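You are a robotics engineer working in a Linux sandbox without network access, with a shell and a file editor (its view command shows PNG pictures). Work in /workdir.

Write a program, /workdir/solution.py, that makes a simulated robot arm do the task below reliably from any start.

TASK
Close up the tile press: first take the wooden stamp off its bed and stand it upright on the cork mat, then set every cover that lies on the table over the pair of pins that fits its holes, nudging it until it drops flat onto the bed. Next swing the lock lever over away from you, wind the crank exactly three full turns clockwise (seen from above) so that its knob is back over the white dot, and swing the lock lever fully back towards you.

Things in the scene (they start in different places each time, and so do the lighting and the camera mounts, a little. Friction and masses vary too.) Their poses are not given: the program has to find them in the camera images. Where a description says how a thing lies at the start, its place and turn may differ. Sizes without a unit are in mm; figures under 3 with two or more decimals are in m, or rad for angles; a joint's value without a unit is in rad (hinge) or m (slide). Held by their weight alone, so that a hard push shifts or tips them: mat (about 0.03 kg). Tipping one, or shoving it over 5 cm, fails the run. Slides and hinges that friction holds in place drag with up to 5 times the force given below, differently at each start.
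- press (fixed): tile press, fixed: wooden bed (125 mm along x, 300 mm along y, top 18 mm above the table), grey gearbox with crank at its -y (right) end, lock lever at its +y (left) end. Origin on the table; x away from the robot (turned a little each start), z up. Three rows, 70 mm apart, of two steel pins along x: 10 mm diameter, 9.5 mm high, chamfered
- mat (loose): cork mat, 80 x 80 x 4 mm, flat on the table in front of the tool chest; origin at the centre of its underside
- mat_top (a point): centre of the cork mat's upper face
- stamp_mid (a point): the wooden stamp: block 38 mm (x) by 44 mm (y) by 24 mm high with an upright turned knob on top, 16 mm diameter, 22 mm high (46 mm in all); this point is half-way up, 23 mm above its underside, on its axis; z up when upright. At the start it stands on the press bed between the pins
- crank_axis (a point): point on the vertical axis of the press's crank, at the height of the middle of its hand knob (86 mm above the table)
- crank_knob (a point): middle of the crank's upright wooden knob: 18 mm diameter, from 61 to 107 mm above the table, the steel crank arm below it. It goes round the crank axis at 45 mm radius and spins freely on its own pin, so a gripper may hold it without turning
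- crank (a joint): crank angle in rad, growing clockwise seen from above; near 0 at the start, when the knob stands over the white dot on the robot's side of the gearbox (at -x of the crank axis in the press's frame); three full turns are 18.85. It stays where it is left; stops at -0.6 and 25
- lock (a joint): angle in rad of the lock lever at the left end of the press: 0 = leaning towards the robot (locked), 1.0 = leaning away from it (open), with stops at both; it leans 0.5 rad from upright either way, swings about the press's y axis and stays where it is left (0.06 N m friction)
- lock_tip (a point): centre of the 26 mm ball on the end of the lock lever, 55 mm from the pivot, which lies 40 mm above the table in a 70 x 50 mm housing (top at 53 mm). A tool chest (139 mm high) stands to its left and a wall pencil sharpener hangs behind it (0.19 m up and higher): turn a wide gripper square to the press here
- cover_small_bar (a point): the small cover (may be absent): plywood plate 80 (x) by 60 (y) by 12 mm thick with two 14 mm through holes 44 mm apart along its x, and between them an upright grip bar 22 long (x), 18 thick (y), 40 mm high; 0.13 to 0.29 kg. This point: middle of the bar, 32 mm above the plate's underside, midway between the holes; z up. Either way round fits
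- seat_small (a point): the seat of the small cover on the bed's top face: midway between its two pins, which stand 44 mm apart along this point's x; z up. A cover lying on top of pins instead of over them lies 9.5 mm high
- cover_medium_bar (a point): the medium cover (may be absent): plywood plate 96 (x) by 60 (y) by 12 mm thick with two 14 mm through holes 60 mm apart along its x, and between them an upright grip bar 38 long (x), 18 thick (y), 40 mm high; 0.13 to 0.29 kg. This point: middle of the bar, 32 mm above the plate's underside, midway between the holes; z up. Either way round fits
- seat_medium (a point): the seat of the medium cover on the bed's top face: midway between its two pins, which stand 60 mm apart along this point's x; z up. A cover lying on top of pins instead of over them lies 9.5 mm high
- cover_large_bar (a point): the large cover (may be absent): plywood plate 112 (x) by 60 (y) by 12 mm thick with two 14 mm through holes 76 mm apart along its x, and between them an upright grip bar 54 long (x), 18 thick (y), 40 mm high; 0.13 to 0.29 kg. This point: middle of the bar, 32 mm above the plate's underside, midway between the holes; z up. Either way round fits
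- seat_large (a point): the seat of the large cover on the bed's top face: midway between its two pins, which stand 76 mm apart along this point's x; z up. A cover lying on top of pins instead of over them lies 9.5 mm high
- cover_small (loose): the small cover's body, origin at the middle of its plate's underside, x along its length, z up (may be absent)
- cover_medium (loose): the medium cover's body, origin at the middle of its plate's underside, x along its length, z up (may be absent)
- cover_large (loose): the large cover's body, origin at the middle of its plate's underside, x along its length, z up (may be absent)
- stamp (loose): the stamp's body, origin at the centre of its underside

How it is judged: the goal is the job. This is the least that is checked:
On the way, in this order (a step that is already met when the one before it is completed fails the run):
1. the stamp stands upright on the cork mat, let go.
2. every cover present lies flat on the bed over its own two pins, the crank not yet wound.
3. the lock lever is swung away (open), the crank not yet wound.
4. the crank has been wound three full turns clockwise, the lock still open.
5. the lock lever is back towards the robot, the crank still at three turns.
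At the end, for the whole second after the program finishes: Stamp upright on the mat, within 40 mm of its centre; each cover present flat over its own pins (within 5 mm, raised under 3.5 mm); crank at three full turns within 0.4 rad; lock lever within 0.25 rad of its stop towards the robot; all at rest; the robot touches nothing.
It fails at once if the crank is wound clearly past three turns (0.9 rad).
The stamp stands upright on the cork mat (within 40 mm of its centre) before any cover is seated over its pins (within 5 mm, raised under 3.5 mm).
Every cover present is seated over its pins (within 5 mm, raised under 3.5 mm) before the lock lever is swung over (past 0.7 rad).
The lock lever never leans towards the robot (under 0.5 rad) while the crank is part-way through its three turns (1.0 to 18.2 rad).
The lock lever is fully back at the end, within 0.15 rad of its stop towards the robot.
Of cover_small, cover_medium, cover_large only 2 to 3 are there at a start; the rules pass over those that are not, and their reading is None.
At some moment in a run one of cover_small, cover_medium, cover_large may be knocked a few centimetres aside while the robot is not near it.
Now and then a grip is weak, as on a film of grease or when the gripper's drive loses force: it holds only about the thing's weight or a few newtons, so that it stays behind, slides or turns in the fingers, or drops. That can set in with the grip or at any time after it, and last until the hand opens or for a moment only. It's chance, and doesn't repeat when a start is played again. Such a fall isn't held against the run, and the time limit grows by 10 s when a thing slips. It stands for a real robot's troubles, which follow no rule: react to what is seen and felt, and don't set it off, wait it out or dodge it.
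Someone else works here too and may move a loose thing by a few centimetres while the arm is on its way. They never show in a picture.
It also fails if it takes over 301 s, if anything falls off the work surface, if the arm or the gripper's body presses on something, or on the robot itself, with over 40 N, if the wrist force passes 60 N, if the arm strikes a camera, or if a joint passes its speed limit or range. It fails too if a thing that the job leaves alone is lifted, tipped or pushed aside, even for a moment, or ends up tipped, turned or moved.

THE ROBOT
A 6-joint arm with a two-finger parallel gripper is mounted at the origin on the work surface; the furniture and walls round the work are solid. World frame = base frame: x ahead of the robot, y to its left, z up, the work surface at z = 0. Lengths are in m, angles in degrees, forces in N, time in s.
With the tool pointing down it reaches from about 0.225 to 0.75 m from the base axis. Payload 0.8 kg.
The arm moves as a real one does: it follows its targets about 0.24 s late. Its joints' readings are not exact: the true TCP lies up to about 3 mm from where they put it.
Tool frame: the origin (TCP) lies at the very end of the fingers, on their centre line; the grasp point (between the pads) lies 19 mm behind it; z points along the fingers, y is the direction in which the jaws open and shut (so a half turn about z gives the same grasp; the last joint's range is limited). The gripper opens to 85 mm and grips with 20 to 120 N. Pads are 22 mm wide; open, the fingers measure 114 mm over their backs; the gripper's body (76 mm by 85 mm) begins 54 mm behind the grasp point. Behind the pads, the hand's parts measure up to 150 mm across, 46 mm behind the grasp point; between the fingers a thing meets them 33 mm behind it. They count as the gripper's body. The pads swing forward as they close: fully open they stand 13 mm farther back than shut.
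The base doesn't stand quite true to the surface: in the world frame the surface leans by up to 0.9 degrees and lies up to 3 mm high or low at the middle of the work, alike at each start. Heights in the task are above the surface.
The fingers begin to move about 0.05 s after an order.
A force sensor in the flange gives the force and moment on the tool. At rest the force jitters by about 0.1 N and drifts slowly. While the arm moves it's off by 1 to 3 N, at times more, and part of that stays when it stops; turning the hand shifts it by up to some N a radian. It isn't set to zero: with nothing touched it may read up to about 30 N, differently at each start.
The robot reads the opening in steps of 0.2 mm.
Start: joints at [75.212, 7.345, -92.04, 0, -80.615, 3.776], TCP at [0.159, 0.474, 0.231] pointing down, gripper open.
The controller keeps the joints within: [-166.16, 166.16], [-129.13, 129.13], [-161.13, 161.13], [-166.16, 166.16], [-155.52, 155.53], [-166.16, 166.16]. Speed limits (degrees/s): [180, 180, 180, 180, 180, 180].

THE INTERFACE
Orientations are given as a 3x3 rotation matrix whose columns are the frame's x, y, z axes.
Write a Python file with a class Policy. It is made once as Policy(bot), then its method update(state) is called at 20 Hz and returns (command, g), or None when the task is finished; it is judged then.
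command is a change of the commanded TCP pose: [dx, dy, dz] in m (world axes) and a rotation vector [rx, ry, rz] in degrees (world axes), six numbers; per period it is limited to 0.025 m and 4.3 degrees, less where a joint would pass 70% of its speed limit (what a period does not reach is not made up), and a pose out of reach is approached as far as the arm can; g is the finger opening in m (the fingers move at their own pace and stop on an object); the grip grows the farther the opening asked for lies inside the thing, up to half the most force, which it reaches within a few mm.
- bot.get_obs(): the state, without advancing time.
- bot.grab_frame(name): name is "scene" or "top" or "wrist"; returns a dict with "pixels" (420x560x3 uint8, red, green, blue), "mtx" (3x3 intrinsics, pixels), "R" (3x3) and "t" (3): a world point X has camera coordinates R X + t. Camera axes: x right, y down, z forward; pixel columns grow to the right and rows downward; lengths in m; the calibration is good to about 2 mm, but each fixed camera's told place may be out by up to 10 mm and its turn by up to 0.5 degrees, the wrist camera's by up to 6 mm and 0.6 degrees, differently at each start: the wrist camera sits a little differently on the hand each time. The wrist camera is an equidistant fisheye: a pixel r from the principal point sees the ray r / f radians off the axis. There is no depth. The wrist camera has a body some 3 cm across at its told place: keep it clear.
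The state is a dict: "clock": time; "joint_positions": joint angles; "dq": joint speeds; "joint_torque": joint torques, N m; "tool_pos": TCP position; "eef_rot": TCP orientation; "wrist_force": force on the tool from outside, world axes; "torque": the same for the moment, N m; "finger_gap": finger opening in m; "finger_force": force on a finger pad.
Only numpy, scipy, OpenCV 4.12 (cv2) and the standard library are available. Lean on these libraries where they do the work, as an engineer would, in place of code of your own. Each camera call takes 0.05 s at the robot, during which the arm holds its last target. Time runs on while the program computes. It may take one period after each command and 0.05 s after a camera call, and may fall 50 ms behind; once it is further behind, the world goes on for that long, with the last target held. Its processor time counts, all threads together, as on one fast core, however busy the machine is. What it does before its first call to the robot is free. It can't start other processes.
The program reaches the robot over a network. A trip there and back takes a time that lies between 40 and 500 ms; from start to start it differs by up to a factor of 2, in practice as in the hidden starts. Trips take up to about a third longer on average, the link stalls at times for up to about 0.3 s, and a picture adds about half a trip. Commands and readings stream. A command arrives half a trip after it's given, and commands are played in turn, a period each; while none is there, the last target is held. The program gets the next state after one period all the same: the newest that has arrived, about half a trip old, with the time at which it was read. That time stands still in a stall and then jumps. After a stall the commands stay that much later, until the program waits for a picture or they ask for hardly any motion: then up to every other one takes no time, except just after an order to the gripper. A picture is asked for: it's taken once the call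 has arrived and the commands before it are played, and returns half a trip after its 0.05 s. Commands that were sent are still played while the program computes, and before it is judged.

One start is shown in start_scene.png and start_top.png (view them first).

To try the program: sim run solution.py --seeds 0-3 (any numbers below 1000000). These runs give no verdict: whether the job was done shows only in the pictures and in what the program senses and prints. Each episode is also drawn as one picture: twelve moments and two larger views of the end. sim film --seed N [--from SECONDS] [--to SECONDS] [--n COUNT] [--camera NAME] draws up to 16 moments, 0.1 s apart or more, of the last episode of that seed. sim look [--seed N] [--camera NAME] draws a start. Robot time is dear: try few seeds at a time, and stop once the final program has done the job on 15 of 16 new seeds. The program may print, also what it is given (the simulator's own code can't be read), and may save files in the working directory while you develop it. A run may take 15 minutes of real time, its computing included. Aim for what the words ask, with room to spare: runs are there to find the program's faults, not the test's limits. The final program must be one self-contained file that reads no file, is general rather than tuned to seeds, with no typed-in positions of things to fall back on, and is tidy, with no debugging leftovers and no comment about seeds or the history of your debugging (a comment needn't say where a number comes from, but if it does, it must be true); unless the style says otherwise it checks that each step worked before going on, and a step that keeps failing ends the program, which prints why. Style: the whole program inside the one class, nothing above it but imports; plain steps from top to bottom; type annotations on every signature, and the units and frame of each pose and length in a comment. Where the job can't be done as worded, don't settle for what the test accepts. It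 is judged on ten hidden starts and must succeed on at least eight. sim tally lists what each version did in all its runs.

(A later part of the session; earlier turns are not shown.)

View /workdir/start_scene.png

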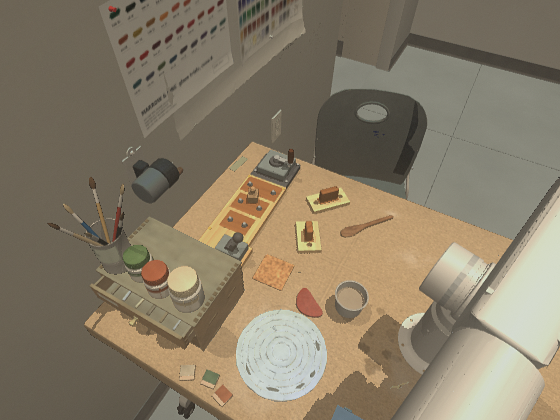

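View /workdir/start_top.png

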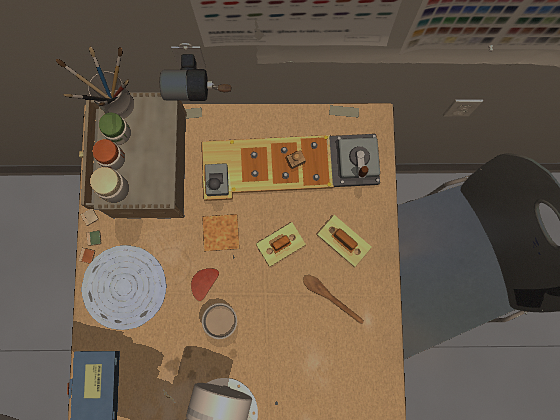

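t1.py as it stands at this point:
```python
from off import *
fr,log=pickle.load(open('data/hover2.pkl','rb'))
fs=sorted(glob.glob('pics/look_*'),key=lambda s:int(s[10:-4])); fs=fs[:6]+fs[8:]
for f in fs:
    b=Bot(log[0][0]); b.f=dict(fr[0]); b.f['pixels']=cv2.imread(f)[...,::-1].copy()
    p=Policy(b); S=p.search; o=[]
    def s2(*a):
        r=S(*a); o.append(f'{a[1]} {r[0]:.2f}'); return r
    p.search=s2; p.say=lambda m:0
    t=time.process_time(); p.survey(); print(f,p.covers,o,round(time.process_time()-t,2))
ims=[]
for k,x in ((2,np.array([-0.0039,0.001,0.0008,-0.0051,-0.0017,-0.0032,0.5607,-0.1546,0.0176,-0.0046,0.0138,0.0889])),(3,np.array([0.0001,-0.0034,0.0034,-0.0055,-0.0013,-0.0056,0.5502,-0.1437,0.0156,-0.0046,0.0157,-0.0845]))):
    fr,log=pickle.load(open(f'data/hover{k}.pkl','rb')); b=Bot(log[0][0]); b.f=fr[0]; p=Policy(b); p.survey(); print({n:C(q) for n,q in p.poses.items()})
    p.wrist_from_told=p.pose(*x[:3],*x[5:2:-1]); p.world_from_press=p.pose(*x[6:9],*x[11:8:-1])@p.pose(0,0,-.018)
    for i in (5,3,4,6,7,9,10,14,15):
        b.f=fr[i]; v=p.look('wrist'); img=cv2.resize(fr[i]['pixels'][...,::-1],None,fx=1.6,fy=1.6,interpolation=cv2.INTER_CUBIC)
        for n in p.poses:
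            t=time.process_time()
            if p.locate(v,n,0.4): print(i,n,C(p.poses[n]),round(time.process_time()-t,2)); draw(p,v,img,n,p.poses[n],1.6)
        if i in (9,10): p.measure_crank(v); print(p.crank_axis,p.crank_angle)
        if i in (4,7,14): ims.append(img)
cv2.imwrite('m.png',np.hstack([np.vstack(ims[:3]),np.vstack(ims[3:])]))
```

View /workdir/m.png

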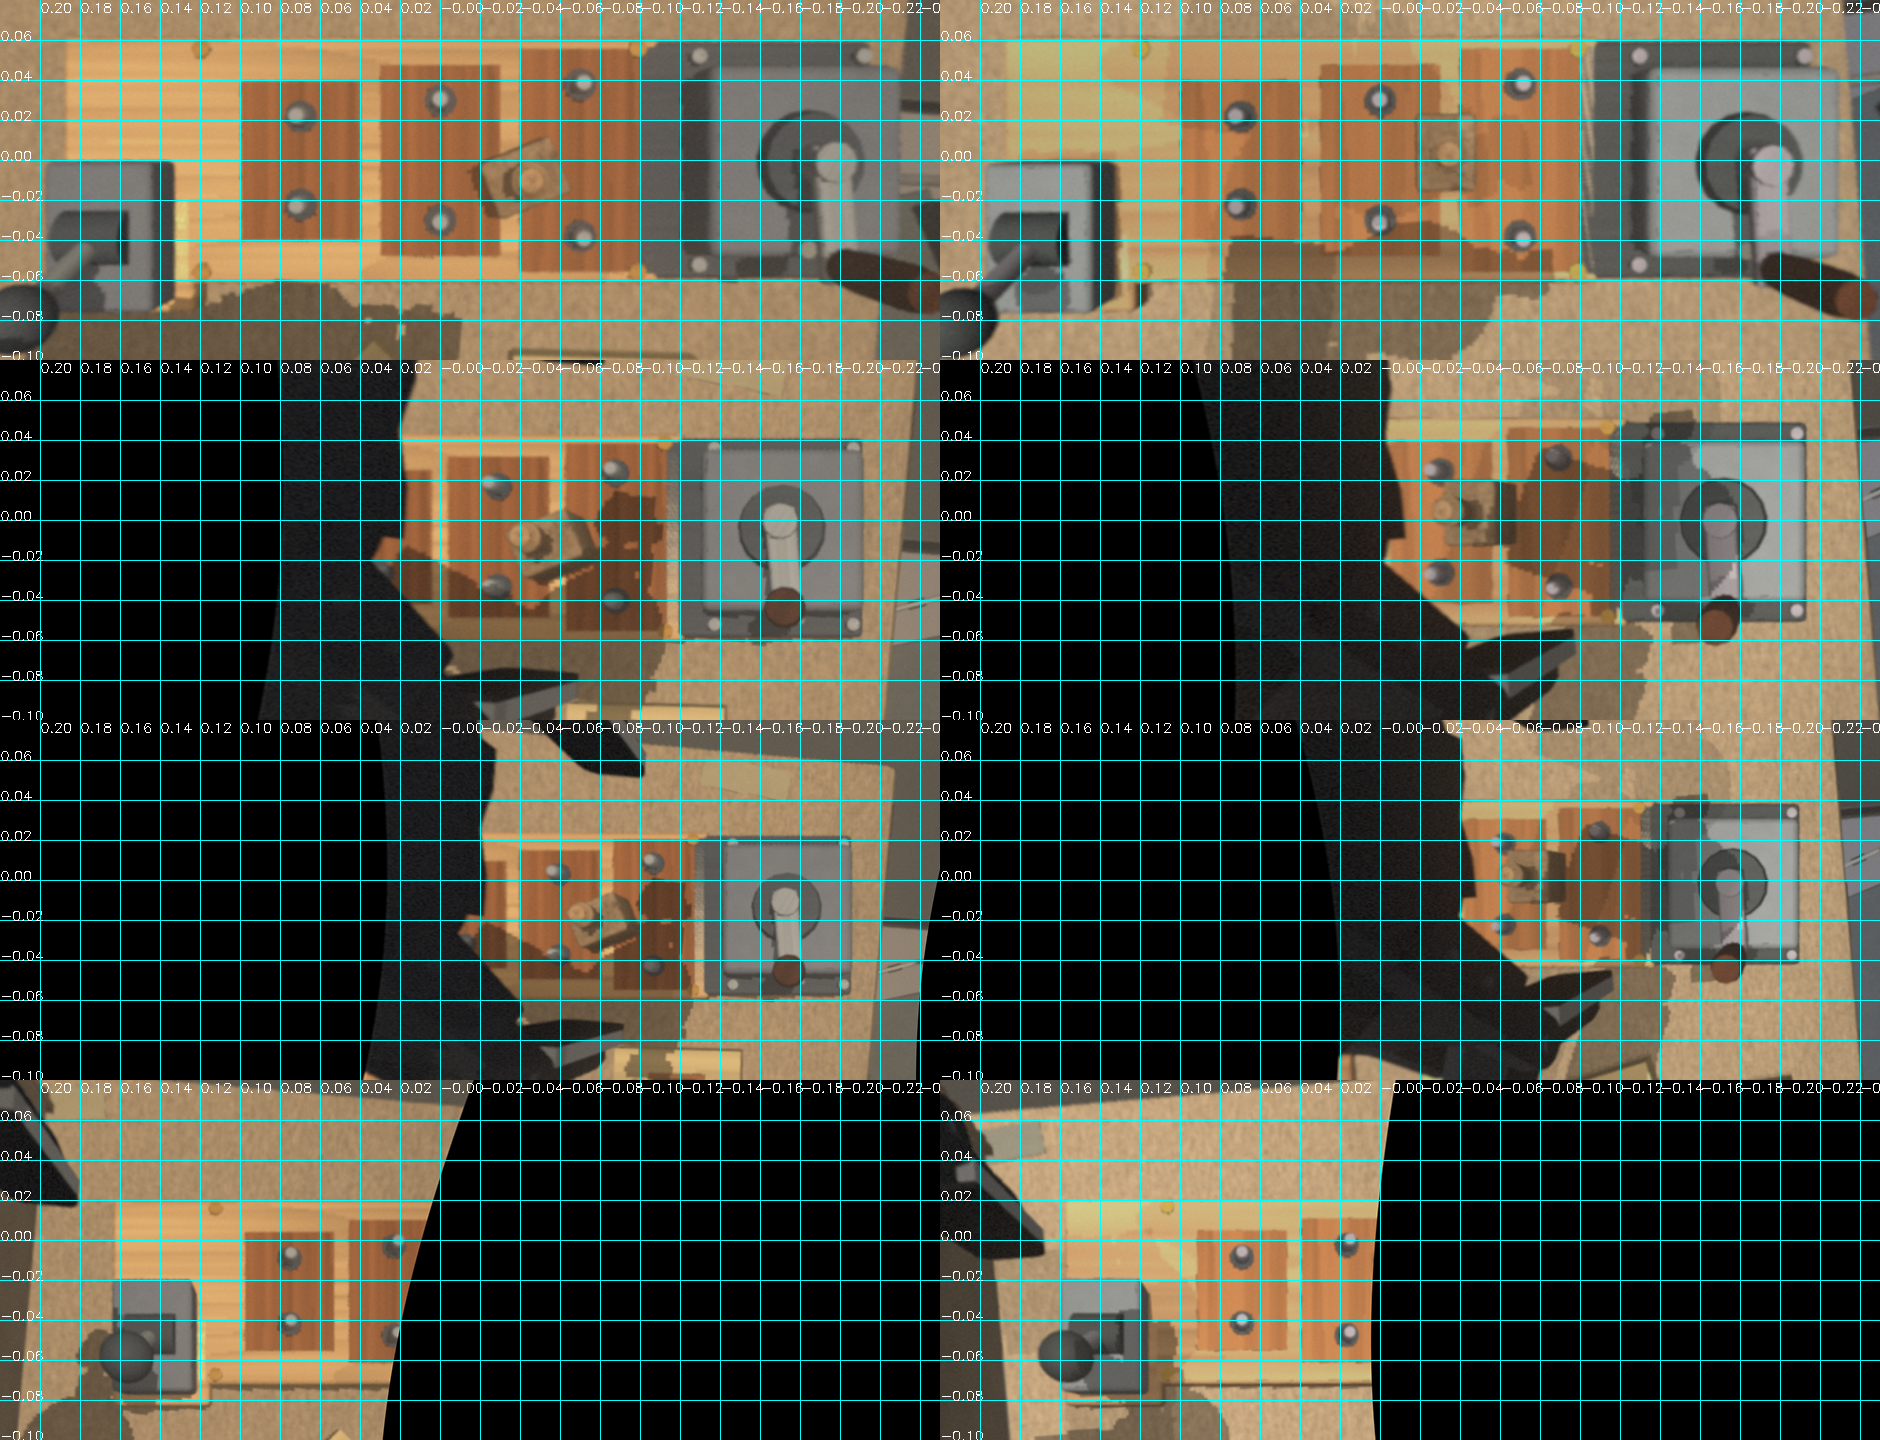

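```bash
cd /workdir; python3 - <<'E'
s=open('t1.py').read()
s=s.replace("t=time.process_time(); p.survey(); print(f","t=time.process_time()\n    try: p.survey()\n    except RuntimeError as e: print(e)\n    print(f")
open('t1.py','w').write(s)
E
python3 t1.py
```

```text
things are missing: only ['large', 'mat', 'medium', 'small'] were found
pics/look_1.png ['small', 'medium', 'large'] ['press 0.72', 'mat 0.83', 'small 0.79', 'medium 0.80', 'large 0.82', 'stamp 0.13'] 1.54
things are missing: only ['mat', 'medium', 'small'] were found
pics/look_2.png ['small', 'medium'] ['press 0.75', 'mat 0.90', 'small 0.84', 'medium 0.83', 'large 0.61', 'stamp 0.02'] 1.49
things are missing: only ['large', 'mat', 'medium'] were found
pics/look_3.png ['medium', 'large'] ['press 0.72', 'mat 0.81', 'small 0.63', 'medium 0.83', 'large 0.80', 'stamp 0.02'] 1.48
things are missing: only ['large', 'mat', 'small'] were found
pics/look_4.png ['small', 'large'] ['press 0.72', 'mat 0.78', 'small 0.79', 'medium 0.63', 'large 0.80', 'stamp 0.00'] 1.47
things are missing: only ['large', 'mat', 'medium', 'small'] were found
pics/look_5.png ['small', 'medium', 'large'] ['press 0.76', 'mat 0.84', 'small 0.82', 'medium 0.83', 'large 0.80', 'stamp 0.03'] 1.48
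things are missing: only ['large', 'mat', 'medium', 'small'] were found
pics/look_6.png ['small', 'medium', 'large'] ['press 0.66', 'mat 0.80', 'small 0.74', 'medium 0.75', 'large 0.73', 'stamp 0.01'] 1.49
things are missing: only ['mat', 'medium', 'small'] were found
pics/look_9.png ['small', 'medium'] ['press 0.68', 'mat 0.83', 'small 0.72', 'medium 0.70', 'large 0.50', 'stamp 0.10'] 1.42
things are missing: only ['mat', 'medium', 'small'] were found
pics/look_10.png ['small', 'medium'] ['press 0.75', 'mat 0.86', 'small 0.79', 'medium 0.81', 'large 0.58', 'stamp 0.01'] 1.24
things are missing: only ['mat', 'medium', 'small'] were found
pics/look_11.png ['small', 'medium'] ['press 0.69', 'mat 0.83', 'small 0.75', 'medium 0.77', 'large 0.56', 'stamp -0.00'] 1.35
things are missing: only ['large', 'mat', 'medium', 'small'] were found
pics/look_12.png ['small', 'medium', 'large'] ['press 0.69', 'mat 0.81', 'small 0.80', 'medium 0.76', 'large 0.79', 'stamp 0.06'] 1.6
things are missing: only ['large', 'mat', 'medium', 'small'] were found
pics/look_13.png ['small', 'medium', 'large'] ['press 0.66', 'mat 0.82', 'small 0.71', 'medium 0.73', 'large 0.70', 'stamp 0.04'] 1.53
things are missing: only ['large', 'mat', 'medium', 'small'] were found
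pics/look_14.png ['small', 'medium', 'large'] ['press 0.64', 'mat 0.85', 'small 0.83', 'medium 0.85', 'large 0.85', 'stamp 0.06'] 1.59
things are missing: only ['large', 'mat', 'medium', 'small'] were found
pics/look_15.png ['small', 'medium', 'large'] ['press 0.65', 'mat 0.76', 'small 0.79', 'medium 0.80', 'large 0.78', 'stamp 0.10'] 1.67
things are missing: only ['large', 'mat', 'medium', 'small'] were found
pics/look_16.png ['small', 'medium', 'large'] ['press 0.72', 'mat 0.84', 'small 0.44', 'medium 0.43', 'large 0.43', 'stamp 0.07'] 1.53
things are missing: only ['large', 'mat', 'small'] were found
pics/look_17.png ['small', 'large'] ['press 0.78', 'mat 0.87', 'small 0.77', 'medium 0.63', 'large 0.78', 'stamp 0.07'] 1.53
things are missing: only ['large', 'mat', 'medium'] were found
pics/look_18.png ['medium', 'large'] ['press 0.74', 'mat 0.82', 'small 0.60', 'medium 0.76', 'large 0.74', 'stamp 0.03'] 1.56
things are missing: only ['large', 'mat', 'medium'] were found
pics/look_19.png ['medium', 'large'] ['press 0.72', 'mat 0.77', 'small 0.61', 'medium 0.75', 'large 0.79', 'stamp 0.08'] 1.57
things are missing: only ['mat', 'medium', 'small'] were found
pics/look_20.png ['small', 'medium'] ['press 0.77', 'mat 0.85', 'small 0.72', 'medium 0.72', 'large 0.51', 'stamp 0.06'] 1.52
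Traceback (most recent call last):
  File "/workdir/t1.py", line 16, in <module>
    fr,log=pickle.load(open(f'data/hover{k}.pkl','rb')); b=Bot(log[0][0]); b.f=fr[0]; p=Policy(b); p.survey(); print({n:C(q) for n,q in p.poses.items()})
                                                                                                   ~~~~~~~~^^
  File "/workdir/solution.py", line 113, in survey
    raise RuntimeError(f"things are missing: only {sorted(self.poses)} were found")
RuntimeError: things are missing: only ['mat', 'medium', 'small'] were found
```

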